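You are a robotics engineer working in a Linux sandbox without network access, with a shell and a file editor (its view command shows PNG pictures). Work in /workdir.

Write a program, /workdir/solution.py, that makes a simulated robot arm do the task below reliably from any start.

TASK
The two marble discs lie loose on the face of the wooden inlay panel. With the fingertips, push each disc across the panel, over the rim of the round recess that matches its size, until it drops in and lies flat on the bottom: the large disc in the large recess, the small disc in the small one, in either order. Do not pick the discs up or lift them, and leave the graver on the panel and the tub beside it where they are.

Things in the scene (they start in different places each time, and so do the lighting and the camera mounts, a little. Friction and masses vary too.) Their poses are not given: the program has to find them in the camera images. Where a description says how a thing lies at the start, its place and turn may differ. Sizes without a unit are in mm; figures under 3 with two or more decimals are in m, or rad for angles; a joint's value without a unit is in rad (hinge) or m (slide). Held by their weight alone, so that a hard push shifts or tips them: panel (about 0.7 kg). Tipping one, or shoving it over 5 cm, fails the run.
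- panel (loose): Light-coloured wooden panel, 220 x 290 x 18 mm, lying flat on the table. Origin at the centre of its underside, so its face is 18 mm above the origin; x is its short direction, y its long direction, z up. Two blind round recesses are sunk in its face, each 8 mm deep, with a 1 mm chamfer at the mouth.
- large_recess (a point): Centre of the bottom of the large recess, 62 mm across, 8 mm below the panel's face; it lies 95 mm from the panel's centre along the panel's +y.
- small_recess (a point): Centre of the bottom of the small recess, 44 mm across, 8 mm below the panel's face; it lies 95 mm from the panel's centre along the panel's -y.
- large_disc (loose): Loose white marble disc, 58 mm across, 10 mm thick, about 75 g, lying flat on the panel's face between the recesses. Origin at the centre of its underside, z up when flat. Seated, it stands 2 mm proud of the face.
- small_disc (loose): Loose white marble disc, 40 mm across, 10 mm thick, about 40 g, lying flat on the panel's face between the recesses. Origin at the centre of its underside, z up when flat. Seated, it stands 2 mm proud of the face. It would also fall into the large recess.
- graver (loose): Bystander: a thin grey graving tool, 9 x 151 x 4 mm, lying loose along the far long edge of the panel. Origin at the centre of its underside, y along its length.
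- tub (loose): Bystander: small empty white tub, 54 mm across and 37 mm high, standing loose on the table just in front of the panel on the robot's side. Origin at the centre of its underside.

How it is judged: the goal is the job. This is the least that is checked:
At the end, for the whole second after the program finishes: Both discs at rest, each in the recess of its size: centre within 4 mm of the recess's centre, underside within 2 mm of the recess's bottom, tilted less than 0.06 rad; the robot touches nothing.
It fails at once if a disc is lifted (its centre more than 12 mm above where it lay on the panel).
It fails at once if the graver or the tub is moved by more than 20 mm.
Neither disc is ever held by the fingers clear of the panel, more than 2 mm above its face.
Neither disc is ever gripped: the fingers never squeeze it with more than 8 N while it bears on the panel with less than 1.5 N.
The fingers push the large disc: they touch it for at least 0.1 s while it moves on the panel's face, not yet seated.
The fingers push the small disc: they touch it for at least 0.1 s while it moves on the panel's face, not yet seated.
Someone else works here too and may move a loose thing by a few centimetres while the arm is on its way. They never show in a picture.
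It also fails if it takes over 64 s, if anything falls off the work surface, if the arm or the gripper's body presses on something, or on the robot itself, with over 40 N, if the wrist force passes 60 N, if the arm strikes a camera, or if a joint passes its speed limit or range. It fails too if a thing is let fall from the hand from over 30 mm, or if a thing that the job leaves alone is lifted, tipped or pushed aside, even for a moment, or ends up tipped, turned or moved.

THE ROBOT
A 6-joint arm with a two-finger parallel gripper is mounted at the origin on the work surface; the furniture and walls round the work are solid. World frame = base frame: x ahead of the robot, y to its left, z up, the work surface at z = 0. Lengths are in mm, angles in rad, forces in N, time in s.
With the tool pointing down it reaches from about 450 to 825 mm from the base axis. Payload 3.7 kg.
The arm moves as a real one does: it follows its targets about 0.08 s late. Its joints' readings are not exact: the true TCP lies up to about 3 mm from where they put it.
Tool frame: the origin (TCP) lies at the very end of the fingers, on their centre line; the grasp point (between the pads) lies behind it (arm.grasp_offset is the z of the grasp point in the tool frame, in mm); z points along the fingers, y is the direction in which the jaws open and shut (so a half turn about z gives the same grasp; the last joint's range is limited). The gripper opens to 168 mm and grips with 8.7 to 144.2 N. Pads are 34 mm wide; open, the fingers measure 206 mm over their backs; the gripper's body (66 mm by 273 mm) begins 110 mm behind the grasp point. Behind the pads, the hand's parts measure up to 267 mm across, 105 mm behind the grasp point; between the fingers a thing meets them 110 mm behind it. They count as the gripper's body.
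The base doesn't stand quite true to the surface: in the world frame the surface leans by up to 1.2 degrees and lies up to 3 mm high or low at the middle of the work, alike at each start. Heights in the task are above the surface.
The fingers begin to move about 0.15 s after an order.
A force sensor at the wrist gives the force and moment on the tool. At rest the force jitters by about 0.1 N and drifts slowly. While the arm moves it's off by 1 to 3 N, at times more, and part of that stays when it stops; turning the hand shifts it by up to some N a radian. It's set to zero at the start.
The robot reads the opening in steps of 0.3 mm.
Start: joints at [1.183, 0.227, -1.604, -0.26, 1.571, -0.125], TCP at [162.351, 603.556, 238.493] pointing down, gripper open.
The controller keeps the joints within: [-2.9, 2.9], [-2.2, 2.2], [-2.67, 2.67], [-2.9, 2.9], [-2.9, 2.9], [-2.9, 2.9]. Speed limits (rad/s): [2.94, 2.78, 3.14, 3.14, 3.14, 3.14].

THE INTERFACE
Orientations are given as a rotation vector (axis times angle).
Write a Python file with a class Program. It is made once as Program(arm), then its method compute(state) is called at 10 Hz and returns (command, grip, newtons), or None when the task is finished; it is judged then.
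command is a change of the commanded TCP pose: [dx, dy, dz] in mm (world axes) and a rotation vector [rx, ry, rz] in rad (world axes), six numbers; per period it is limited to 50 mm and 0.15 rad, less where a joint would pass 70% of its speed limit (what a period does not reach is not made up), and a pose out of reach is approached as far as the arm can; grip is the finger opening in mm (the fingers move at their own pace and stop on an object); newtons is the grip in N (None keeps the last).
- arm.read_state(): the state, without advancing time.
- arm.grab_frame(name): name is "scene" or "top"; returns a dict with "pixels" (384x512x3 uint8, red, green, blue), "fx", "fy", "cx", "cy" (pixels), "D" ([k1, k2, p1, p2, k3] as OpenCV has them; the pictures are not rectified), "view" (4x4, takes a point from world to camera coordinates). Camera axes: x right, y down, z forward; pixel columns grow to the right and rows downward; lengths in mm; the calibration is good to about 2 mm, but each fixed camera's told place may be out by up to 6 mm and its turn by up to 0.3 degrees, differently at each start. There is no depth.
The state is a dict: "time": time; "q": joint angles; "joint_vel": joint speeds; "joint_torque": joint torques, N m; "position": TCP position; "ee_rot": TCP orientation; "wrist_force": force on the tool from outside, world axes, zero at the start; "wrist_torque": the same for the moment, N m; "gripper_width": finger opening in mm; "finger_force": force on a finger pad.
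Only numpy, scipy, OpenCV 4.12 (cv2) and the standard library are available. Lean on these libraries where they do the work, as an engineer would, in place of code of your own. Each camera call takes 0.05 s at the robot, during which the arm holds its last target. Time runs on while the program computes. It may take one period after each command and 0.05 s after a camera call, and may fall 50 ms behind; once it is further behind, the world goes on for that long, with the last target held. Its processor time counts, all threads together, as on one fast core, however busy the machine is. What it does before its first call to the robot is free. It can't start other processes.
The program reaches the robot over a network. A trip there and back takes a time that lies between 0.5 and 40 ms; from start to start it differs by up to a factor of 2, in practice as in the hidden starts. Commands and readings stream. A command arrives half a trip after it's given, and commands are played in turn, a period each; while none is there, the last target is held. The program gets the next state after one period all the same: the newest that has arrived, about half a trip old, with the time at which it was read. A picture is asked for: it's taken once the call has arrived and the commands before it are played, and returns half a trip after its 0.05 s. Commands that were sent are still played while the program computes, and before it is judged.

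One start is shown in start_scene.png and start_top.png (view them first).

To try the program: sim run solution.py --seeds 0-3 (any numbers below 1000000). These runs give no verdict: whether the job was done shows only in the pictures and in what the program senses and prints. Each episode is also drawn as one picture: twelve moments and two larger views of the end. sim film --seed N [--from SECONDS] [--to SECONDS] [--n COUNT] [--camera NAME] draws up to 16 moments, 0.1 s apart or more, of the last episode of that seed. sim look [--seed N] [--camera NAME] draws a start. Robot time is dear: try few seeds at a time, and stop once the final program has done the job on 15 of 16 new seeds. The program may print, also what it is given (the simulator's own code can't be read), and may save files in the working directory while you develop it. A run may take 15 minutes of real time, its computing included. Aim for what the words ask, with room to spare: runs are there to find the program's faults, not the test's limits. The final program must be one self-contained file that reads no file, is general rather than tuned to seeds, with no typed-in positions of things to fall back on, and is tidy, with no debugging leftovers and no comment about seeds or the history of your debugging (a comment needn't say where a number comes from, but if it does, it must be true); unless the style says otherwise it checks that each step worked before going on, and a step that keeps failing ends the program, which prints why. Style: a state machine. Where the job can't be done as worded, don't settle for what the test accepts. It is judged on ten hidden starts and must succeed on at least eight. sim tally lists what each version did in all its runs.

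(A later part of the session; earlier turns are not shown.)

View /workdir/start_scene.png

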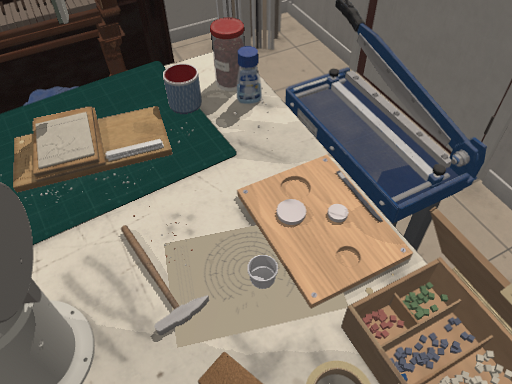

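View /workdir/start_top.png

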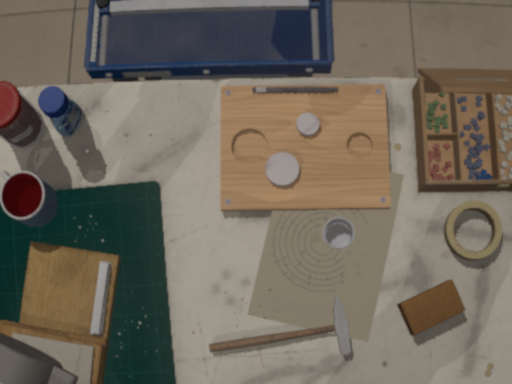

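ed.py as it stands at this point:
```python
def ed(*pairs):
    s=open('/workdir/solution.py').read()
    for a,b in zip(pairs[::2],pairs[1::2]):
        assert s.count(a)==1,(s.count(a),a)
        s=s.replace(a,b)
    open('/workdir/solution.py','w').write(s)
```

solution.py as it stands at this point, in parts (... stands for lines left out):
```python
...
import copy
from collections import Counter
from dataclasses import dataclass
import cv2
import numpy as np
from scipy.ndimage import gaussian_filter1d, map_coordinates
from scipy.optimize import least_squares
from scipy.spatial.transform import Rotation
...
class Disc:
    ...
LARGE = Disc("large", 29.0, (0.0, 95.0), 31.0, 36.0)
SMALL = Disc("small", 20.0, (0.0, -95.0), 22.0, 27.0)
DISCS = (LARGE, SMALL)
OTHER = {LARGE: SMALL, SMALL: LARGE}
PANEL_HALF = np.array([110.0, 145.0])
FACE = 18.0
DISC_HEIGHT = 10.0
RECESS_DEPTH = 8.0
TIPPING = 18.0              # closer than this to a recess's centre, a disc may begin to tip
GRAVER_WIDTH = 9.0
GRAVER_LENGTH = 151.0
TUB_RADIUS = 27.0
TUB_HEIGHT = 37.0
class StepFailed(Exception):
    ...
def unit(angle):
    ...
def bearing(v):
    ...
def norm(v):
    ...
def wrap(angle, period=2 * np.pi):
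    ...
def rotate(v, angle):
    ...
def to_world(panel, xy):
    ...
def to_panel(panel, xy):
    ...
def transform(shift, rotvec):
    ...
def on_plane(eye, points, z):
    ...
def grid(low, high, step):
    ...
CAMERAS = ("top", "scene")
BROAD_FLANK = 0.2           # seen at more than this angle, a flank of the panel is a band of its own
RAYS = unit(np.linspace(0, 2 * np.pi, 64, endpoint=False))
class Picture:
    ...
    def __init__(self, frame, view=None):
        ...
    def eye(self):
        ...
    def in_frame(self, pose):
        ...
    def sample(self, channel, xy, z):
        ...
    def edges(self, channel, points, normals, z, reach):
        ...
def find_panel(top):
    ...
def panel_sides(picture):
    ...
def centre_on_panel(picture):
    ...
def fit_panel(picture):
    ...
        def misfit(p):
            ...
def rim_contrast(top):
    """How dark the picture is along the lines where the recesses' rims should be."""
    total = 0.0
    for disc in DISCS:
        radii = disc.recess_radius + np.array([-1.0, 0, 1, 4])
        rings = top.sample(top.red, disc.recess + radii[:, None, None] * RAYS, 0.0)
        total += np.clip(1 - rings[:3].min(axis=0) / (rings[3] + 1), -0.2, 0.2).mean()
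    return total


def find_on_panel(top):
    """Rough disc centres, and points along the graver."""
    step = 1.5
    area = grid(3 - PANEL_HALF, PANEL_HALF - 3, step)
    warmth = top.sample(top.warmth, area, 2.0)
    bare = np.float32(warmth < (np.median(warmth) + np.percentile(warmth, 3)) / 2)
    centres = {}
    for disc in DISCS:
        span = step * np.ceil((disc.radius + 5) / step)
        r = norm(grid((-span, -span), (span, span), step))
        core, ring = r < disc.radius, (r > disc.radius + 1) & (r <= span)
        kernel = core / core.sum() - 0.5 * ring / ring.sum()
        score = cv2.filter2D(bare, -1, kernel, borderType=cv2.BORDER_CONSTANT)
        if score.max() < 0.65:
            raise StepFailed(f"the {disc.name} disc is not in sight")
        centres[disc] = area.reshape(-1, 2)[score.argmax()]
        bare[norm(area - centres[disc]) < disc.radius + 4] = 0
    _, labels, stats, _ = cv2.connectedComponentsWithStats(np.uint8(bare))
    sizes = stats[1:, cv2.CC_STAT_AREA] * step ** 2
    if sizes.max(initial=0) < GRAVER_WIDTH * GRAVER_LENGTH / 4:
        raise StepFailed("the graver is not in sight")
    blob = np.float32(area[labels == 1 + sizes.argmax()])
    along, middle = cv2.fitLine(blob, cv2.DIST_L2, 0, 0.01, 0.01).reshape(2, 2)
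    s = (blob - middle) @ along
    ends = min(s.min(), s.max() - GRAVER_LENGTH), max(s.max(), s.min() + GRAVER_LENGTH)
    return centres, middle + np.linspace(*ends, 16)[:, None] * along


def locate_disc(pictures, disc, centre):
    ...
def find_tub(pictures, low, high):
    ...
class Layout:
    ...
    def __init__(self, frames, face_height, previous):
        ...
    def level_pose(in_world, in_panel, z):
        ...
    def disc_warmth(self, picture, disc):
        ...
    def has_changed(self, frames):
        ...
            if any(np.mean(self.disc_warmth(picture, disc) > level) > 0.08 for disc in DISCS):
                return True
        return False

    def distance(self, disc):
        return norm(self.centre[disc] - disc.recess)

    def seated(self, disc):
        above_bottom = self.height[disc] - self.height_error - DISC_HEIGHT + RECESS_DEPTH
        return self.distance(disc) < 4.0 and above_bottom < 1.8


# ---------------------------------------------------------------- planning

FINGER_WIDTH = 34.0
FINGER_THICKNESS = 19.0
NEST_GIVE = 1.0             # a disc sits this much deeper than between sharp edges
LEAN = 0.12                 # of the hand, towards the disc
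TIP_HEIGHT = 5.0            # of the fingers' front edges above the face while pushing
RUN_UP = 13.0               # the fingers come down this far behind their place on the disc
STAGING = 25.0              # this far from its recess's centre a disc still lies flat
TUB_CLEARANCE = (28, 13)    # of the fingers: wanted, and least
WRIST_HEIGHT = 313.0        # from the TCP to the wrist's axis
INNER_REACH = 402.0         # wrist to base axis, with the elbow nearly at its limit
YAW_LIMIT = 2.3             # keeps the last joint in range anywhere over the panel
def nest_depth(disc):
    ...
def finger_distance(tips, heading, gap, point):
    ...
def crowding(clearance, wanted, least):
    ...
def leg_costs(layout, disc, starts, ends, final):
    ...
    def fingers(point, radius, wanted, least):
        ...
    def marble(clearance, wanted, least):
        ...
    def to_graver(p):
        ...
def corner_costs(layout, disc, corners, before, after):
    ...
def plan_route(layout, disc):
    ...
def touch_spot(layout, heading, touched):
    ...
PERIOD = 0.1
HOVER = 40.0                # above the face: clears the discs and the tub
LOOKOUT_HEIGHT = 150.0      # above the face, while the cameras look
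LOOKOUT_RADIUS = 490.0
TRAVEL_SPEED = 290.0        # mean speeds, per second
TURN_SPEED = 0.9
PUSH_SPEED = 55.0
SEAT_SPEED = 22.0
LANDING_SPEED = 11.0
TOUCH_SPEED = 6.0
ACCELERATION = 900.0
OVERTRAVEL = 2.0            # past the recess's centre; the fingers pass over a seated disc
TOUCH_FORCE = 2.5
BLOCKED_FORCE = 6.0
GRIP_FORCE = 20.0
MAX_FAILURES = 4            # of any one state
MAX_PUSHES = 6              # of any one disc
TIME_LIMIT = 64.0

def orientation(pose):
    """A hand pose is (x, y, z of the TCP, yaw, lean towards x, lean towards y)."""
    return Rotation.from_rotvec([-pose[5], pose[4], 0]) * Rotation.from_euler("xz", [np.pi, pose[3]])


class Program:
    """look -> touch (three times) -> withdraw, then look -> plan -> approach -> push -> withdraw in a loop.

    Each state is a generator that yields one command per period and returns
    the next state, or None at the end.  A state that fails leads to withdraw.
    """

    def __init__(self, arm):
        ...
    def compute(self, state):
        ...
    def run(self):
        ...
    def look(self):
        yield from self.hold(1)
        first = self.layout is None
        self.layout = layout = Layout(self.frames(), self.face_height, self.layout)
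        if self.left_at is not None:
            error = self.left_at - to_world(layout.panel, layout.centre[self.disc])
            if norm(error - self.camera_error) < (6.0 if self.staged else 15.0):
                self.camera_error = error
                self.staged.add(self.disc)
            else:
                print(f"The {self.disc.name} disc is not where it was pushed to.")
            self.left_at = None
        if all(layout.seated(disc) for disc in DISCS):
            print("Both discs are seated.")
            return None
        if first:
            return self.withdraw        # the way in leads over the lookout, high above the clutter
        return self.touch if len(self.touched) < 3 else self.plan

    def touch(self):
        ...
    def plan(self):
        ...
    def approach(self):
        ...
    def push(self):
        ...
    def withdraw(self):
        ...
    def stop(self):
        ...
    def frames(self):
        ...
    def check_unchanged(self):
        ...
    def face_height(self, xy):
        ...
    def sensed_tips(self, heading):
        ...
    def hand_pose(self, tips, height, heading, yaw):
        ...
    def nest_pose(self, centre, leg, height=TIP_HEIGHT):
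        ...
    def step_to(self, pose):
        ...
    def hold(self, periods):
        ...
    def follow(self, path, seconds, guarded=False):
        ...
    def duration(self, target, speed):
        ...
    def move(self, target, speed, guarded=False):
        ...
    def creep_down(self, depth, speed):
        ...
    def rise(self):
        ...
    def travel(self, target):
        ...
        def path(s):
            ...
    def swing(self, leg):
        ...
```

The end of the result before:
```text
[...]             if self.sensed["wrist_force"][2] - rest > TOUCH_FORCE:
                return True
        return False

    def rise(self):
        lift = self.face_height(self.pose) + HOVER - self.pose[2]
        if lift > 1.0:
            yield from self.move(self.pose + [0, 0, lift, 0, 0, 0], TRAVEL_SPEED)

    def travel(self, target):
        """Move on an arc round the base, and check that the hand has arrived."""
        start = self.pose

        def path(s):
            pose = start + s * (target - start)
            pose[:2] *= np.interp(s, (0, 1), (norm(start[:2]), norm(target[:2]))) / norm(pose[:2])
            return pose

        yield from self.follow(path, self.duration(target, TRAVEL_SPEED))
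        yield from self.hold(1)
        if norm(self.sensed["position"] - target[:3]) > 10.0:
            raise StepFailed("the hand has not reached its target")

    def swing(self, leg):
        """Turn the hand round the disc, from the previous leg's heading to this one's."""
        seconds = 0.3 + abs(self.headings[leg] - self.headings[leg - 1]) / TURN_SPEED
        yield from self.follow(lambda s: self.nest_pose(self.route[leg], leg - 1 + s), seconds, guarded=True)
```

```bash
cd /workdir; python3 - <<'E'
from ed import ed
ed("""    def seated(self, disc):
        above_bottom = self.height[disc] - self.height_error - DISC_HEIGHT + RECESS_DEPTH
        return self.distance(disc) < 4.0 and above_bottom < 1.8
""","""    def above_bottom(self, disc):
        return self.height[disc] - self.height_error - DISC_HEIGHT + RECESS_DEPTH

    def seated(self, disc):
        return self.distance(disc) < 4.0 and self.above_bottom(disc) < 1.8
""",
"""            print("Both discs are seated.")
""","""            for disc in DISCS:
                print(f"The {disc.name} disc is seated: {layout.distance(disc):.1f} mm off centre, "
                      f"{layout.above_bottom(disc):+.1f} mm from the bottom.")
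""",
'''"""look -> touch (three times) -> withdraw, then look''','''"""look -> withdraw -> look -> touch (three times) -> withdraw,
    then look''')
E
sim run solution.py --seeds 100-103
```

```text
seed 100: ran (47.98 s, 0.29 s of it while the program computed)
  peaks (forces smoothed over 0.04 s; joint_speed as a share of its limit): {'wrist_N': 10.52, 'joint_speed': 0.32}
  printed:
    The large disc is seated: 2.3 mm off centre, +0.5 mm from the bottom.
    The small disc is seated: 1.7 mm off centre, -0.8 mm from the bottom.
seed 101: ran (50.13 s, 0.12 s of it while the program computed)
  peaks (forces smoothed over 0.04 s; joint_speed as a share of its limit): {'wrist_N': 11.13, 'joint_speed': 0.36}
  printed:
    The large disc is seated: 1.9 mm off centre, +0.5 mm from the bottom.
    The small disc is seated: 2.3 mm off centre, +0.2 mm from the bottom.
seed 102: ran (49.72 s, 0.2 s of it while the program computed)
  peaks (forces smoothed over 0.04 s; joint_speed as a share of its limit): {'wrist_N': 8.15, 'joint_speed': 0.34}
  printed:
    The large disc is seated: 1.8 mm off centre, -0.2 mm from the bottom.
    The small disc is seated: 1.6 mm off centre, -0.5 mm from the bottom.
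seed 103: ran (47.83 s, 0.12 s of it while the program computed)
  peaks (forces smoothed over 0.04 s; joint_speed as a share of its limit): {'wrist_N': 8.27, 'joint_speed': 0.29}
  printed:
    The large disc is seated: 1.5 mm off centre, -0.4 mm from the bottom.
    The small disc is seated: 2.2 mm off centre, -0.5 mm from the bottom.
seed 100 drawn, picture: /workdir/pics/film_35_100.png
seed 101 drawn, picture: /workdir/pics/film_35_101.png
seed 102 drawn, picture: /workdir/pics/film_35_102.png
seed 103 drawn, picture: /workdir/pics/film_35_103.png
4 run
```

```bash
cd /workdir; sim run solution.py --seeds 104-107 | grep -v drawn
```

View /workdir/pics/film_35_101.png

```text
seed 104: ran (48.9 s, 0.13 s of it while the program computed)
  peaks (forces smoothed over 0.04 s; joint_speed as a share of its limit): {'wrist_N': 10.82, 'joint_speed': 0.33}
  printed:
    The large disc is seated: 2.0 mm off centre, -0.9 mm from the bottom.
    The small disc is seated: 2.1 mm off centre, -0.7 mm from the bottom.
seed 105: ran (49.64 s, 0.23 s of it while the program computed)
  peaks (forces smoothed over 0.04 s; joint_speed as a share of its limit): {'wrist_N': 10.66, 'joint_speed': 0.36}
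  printed:
    The large disc is seated: 2.0 mm off centre, -0.2 mm from the bottom.
    The small disc is seated: 1.8 mm off centre, +0.1 mm from the bottom.
seed 106: ran (49.36 s, 0.13 s of it while the program computed)
  peaks (forces smoothed over 0.04 s; joint_speed as a share of its limit): {'wrist_N': 9.51, 'joint_speed': 0.59}
  printed:
    The large disc is seated: 1.8 mm off centre, -0.3 mm from the bottom.
    The small disc is seated: 1.7 mm off centre, +0.4 mm from the bottom.
seed 107: ran (51.33 s, 0.15 s of it while the program computed)
  peaks (forces smoothed over 0.04 s; joint_speed as a share of its limit): {'wrist_N': 13.22, 'joint_speed': 0.36}
  printed:
    The large disc is seated: 1.8 mm off centre, -0.6 mm from the bottom.
    The small disc is seated: 1.5 mm off centre, +0.4 mm from the bottom.
4 run
```

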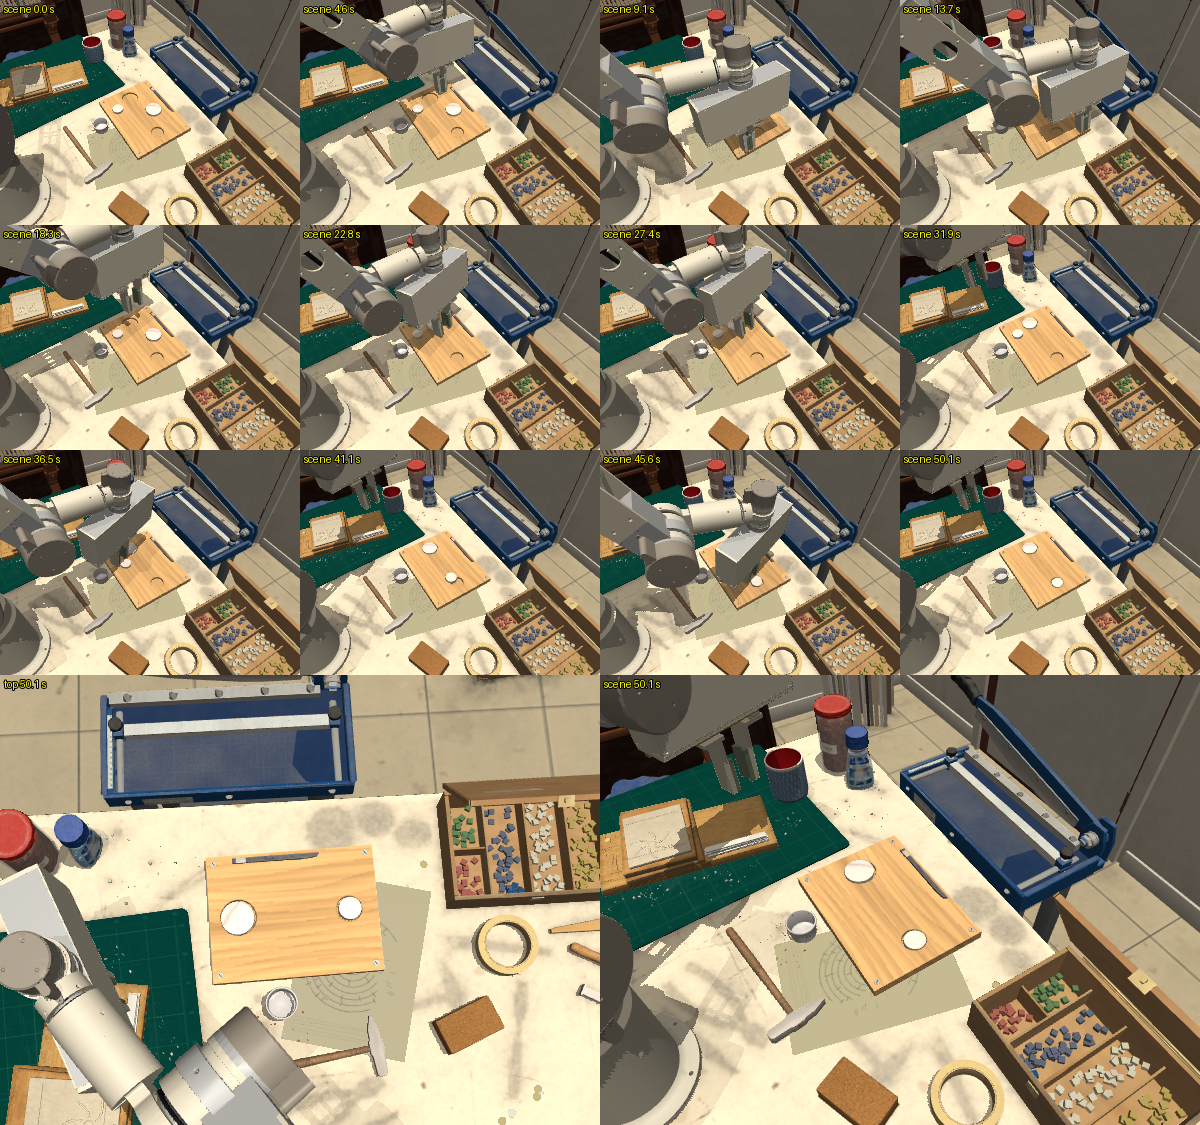

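```bash
cd /workdir; sim run solution.py --seeds 108-111 | grep -v drawn; sim run solution.py --seeds 112-115 | grep -v drawn; sim tally
```

```text
seed 108: stopped at 18.29 s: the arm or the gripper's body pressed on something with over 40 N (gripper body/arm wrist3 on tessera_case_c9) (18.29 s, 0.13 s of it while the program computed)
  peaks (forces smoothed over 0.04 s; joint_speed as a share of its limit): {'wrist_N': 42.96, 'joint_speed': 0.28}
seed 109: ran (43.94 s, 0.12 s of it while the program computed)
  peaks (forces smoothed over 0.04 s; joint_speed as a share of its limit): {'wrist_N': 10.22, 'joint_speed': 0.33}
  printed:
    The large disc is seated: 1.7 mm off centre, -0.2 mm from the bottom.
    The small disc is seated: 2.3 mm off centre, +0.0 mm from the bottom.
seed 110: ran (47.51 s, 0.19 s of it while the program computed)
  peaks (forces smoothed over 0.04 s; joint_speed as a share of its limit): {'wrist_N': 11.23, 'joint_speed': 0.37}
  printed:
    The large disc is seated: 1.3 mm off centre, -0.7 mm from the bottom.
    The small disc is seated: 1.9 mm off centre, -0.7 mm from the bottom.
seed 111: ran (45.05 s, 0.15 s of it while the program computed)
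  peaks (forces smoothed over 0.04 s; joint_speed as a share of its limit): {'wrist_N': 10.15, 'joint_speed': 0.44}
  printed:
    The large disc is seated: 1.8 mm off centre, -1.6 mm from the bottom.
    The small disc is seated: 3.0 mm off centre, -1.4 mm from the bottom.
4 run
seed 112: ran (50.36 s, 0.11 s of it while the program computed)
  peaks (forces smoothed over 0.04 s; joint_speed as a share of its limit): {'wrist_N': 9.29, 'joint_speed': 0.44}
  printed:
    The large disc is seated: 1.6 mm off centre, -0.6 mm from the bottom.
    The small disc is seated: 2.1 mm off centre, -1.0 mm from the bottom.
seed 113: ran (44.57 s, 0.09 s of it while the program computed)
  peaks (forces smoothed over 0.04 s; joint_speed as a share of its limit): {'wrist_N': 13.19, 'joint_speed': 0.36}
  printed:
    The large disc is seated: 1.6 mm off centre, -0.6 mm from the bottom.
    The small disc is seated: 2.4 mm off centre, -0.5 mm from the bottom.
seed 114: ran (49.81 s, 0.11 s of it while the program computed)
  peaks (forces smoothed over 0.04 s; joint_speed as a share of its limit): {'wrist_N': 8.65, 'joint_speed': 0.37}
  printed:
    The large disc is seated: 2.1 mm off centre, -0.7 mm from the bottom.
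    The small disc is seated: 1.4 mm off centre, -0.6 mm from the bottom.
seed 115: ran (50.1 s, 0.12 s of it while the program computed)
  peaks (forces smoothed over 0.04 s; joint_speed as a share of its limit): {'wrist_N': 10.66, 'joint_speed': 0.37}
  printed:
    The large disc is seated: 2.1 mm off centre, -0.0 mm from the bottom.
    The small disc is seated: 1.6 mm off centre, +0.7 mm from the bottom.
4 run
version 1, cap.py: 2 runs, on seeds 0-1; peak wrist force 0 N, highest fall 0 mm, largest shift of a thing to be left alone 0 mm
version 2, cap.py: 14 runs, on seeds 2-15; peak wrist force 0 N, highest fall 0 mm, largest shift of a thing to be left alone 0 mm
version 3, ex1.py: 1 runs, on seeds 3; peak wrist force 8 N, highest fall 0 mm, largest shift of a thing to be left alone 0 mm
version 4, dev.py: 1 runs, on seeds 4; peak wrist force 4 N, highest fall 0 mm, largest shift of a thing to be left alone 0 mm
version 5, dev.py: 1 runs, on seeds 4; peak wrist force 12 N, highest fall 1 mm, largest shift of a thing to be left alone 1 mm
version 6, dev.py: 4 runs, on seeds 0-3; peak wrist force 18 N, highest fall 1 mm, largest shift of a thing to be left alone 1 mm
version 7, dev.py: 4 runs, on seeds 8-11; peak wrist force 11 N, highest fall 1 mm, largest shift of a thing to be left alone 1 mm
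version 8, inj.py: 1 runs, on seeds 20; peak wrist force 13 N, highest fall 1 mm, largest shift of a thing to be left alone 1 mm
version 9, inj.py: 1 runs, on seeds 21; peak wrist force 52 N, highest fall 1 mm, largest shift of a thing to be left alone 1 mm
version 10, inj.py: 2 runs, on seeds 21-22; peak wrist force 18 N, highest fall 1 mm, largest shift of a thing to be left alone 1 mm
version 11, solution.py as it stands: 16 runs, on seeds 100-115; peak wrist force 43 N, highest fall 1 mm, largest shift of a thing to be left alone 2 mm
```

```bash
cd /workdir; cp $(ls -t pics/film_*_108.png | head -1) f108.png; sim film --seed 108 --from 16.5 --to 18.3 --n 8; python3 - <<'E'
import cv2,glob,numpy as np
ims=[cv2.imread(sorted(glob.glob(f'/workdir/pics/film_*_{s}.png'))[0])[675:,:600][60:400,110:520] for s in range(100,116)]
cv2.imwrite('/workdir/a.png',np.vstack([np.hstack(ims[i:i+4]) for i in range(0,16,4)]))
E
```

View /workdir/f108.png

View /workdir/a.png

```text
picture: /workdir/pics/part_0_108.png
```

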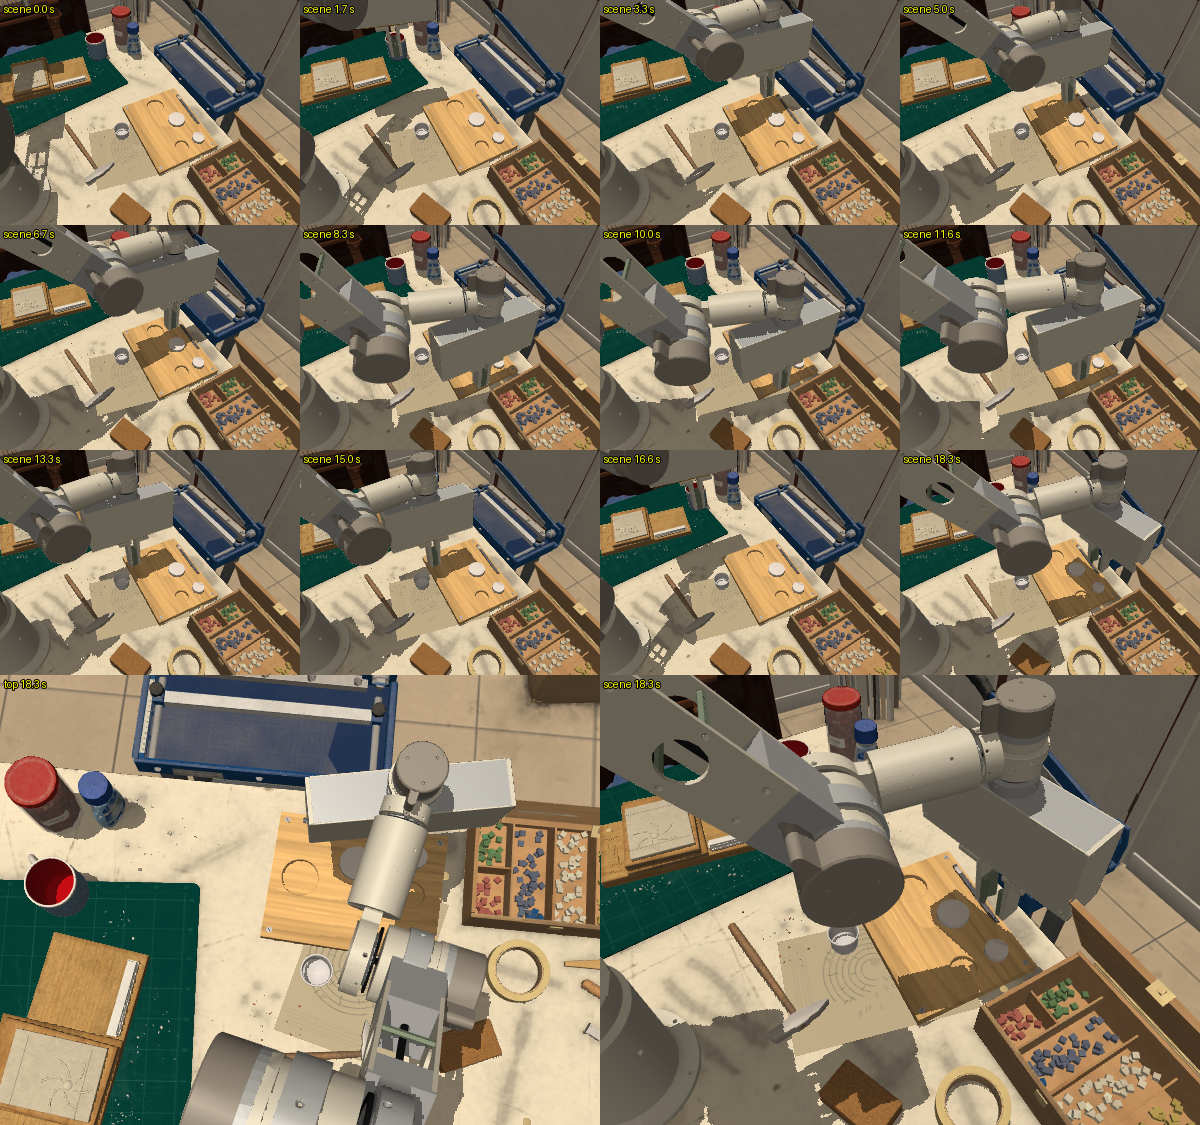

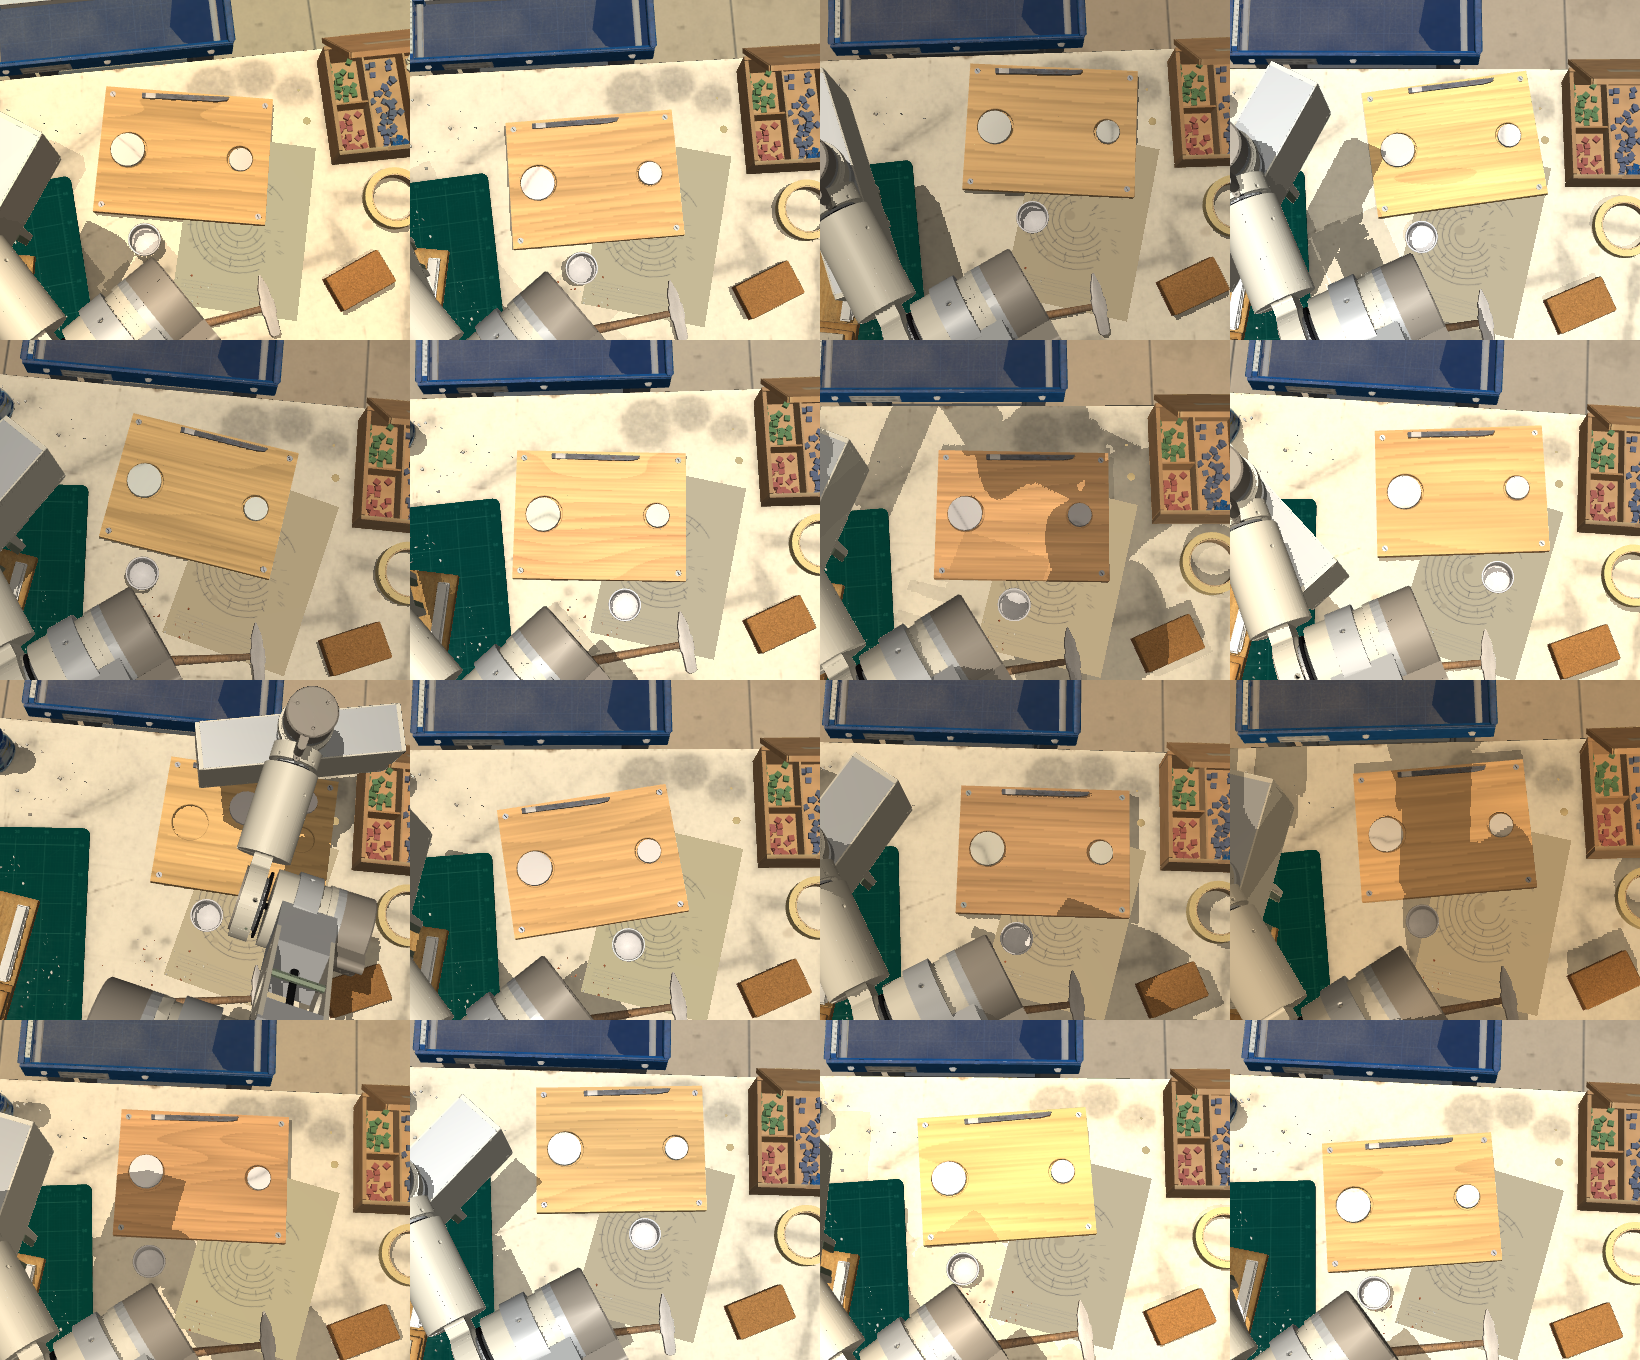

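```bash
cd /workdir; python3 - <<'E'
import pickle,glob,cv2,numpy as np
f=pickle.load(open(sorted(glob.glob('data/cap*'))[8],'rb'))
o=[]
for n,(x0,y0) in (('top',(312,0)),('scene',(312,120))):
    im=cv2.resize(cv2.convertScaleAbs(f[n]['pixels'][y0:y0+264,x0:x0+200,::-1],alpha=1.4),None,fx=4,fy=4,interpolation=cv2.INTER_CUBIC);o.append(im)
cv2.imwrite('a.png',np.hstack(o))
E
```

View /workdir/a.png

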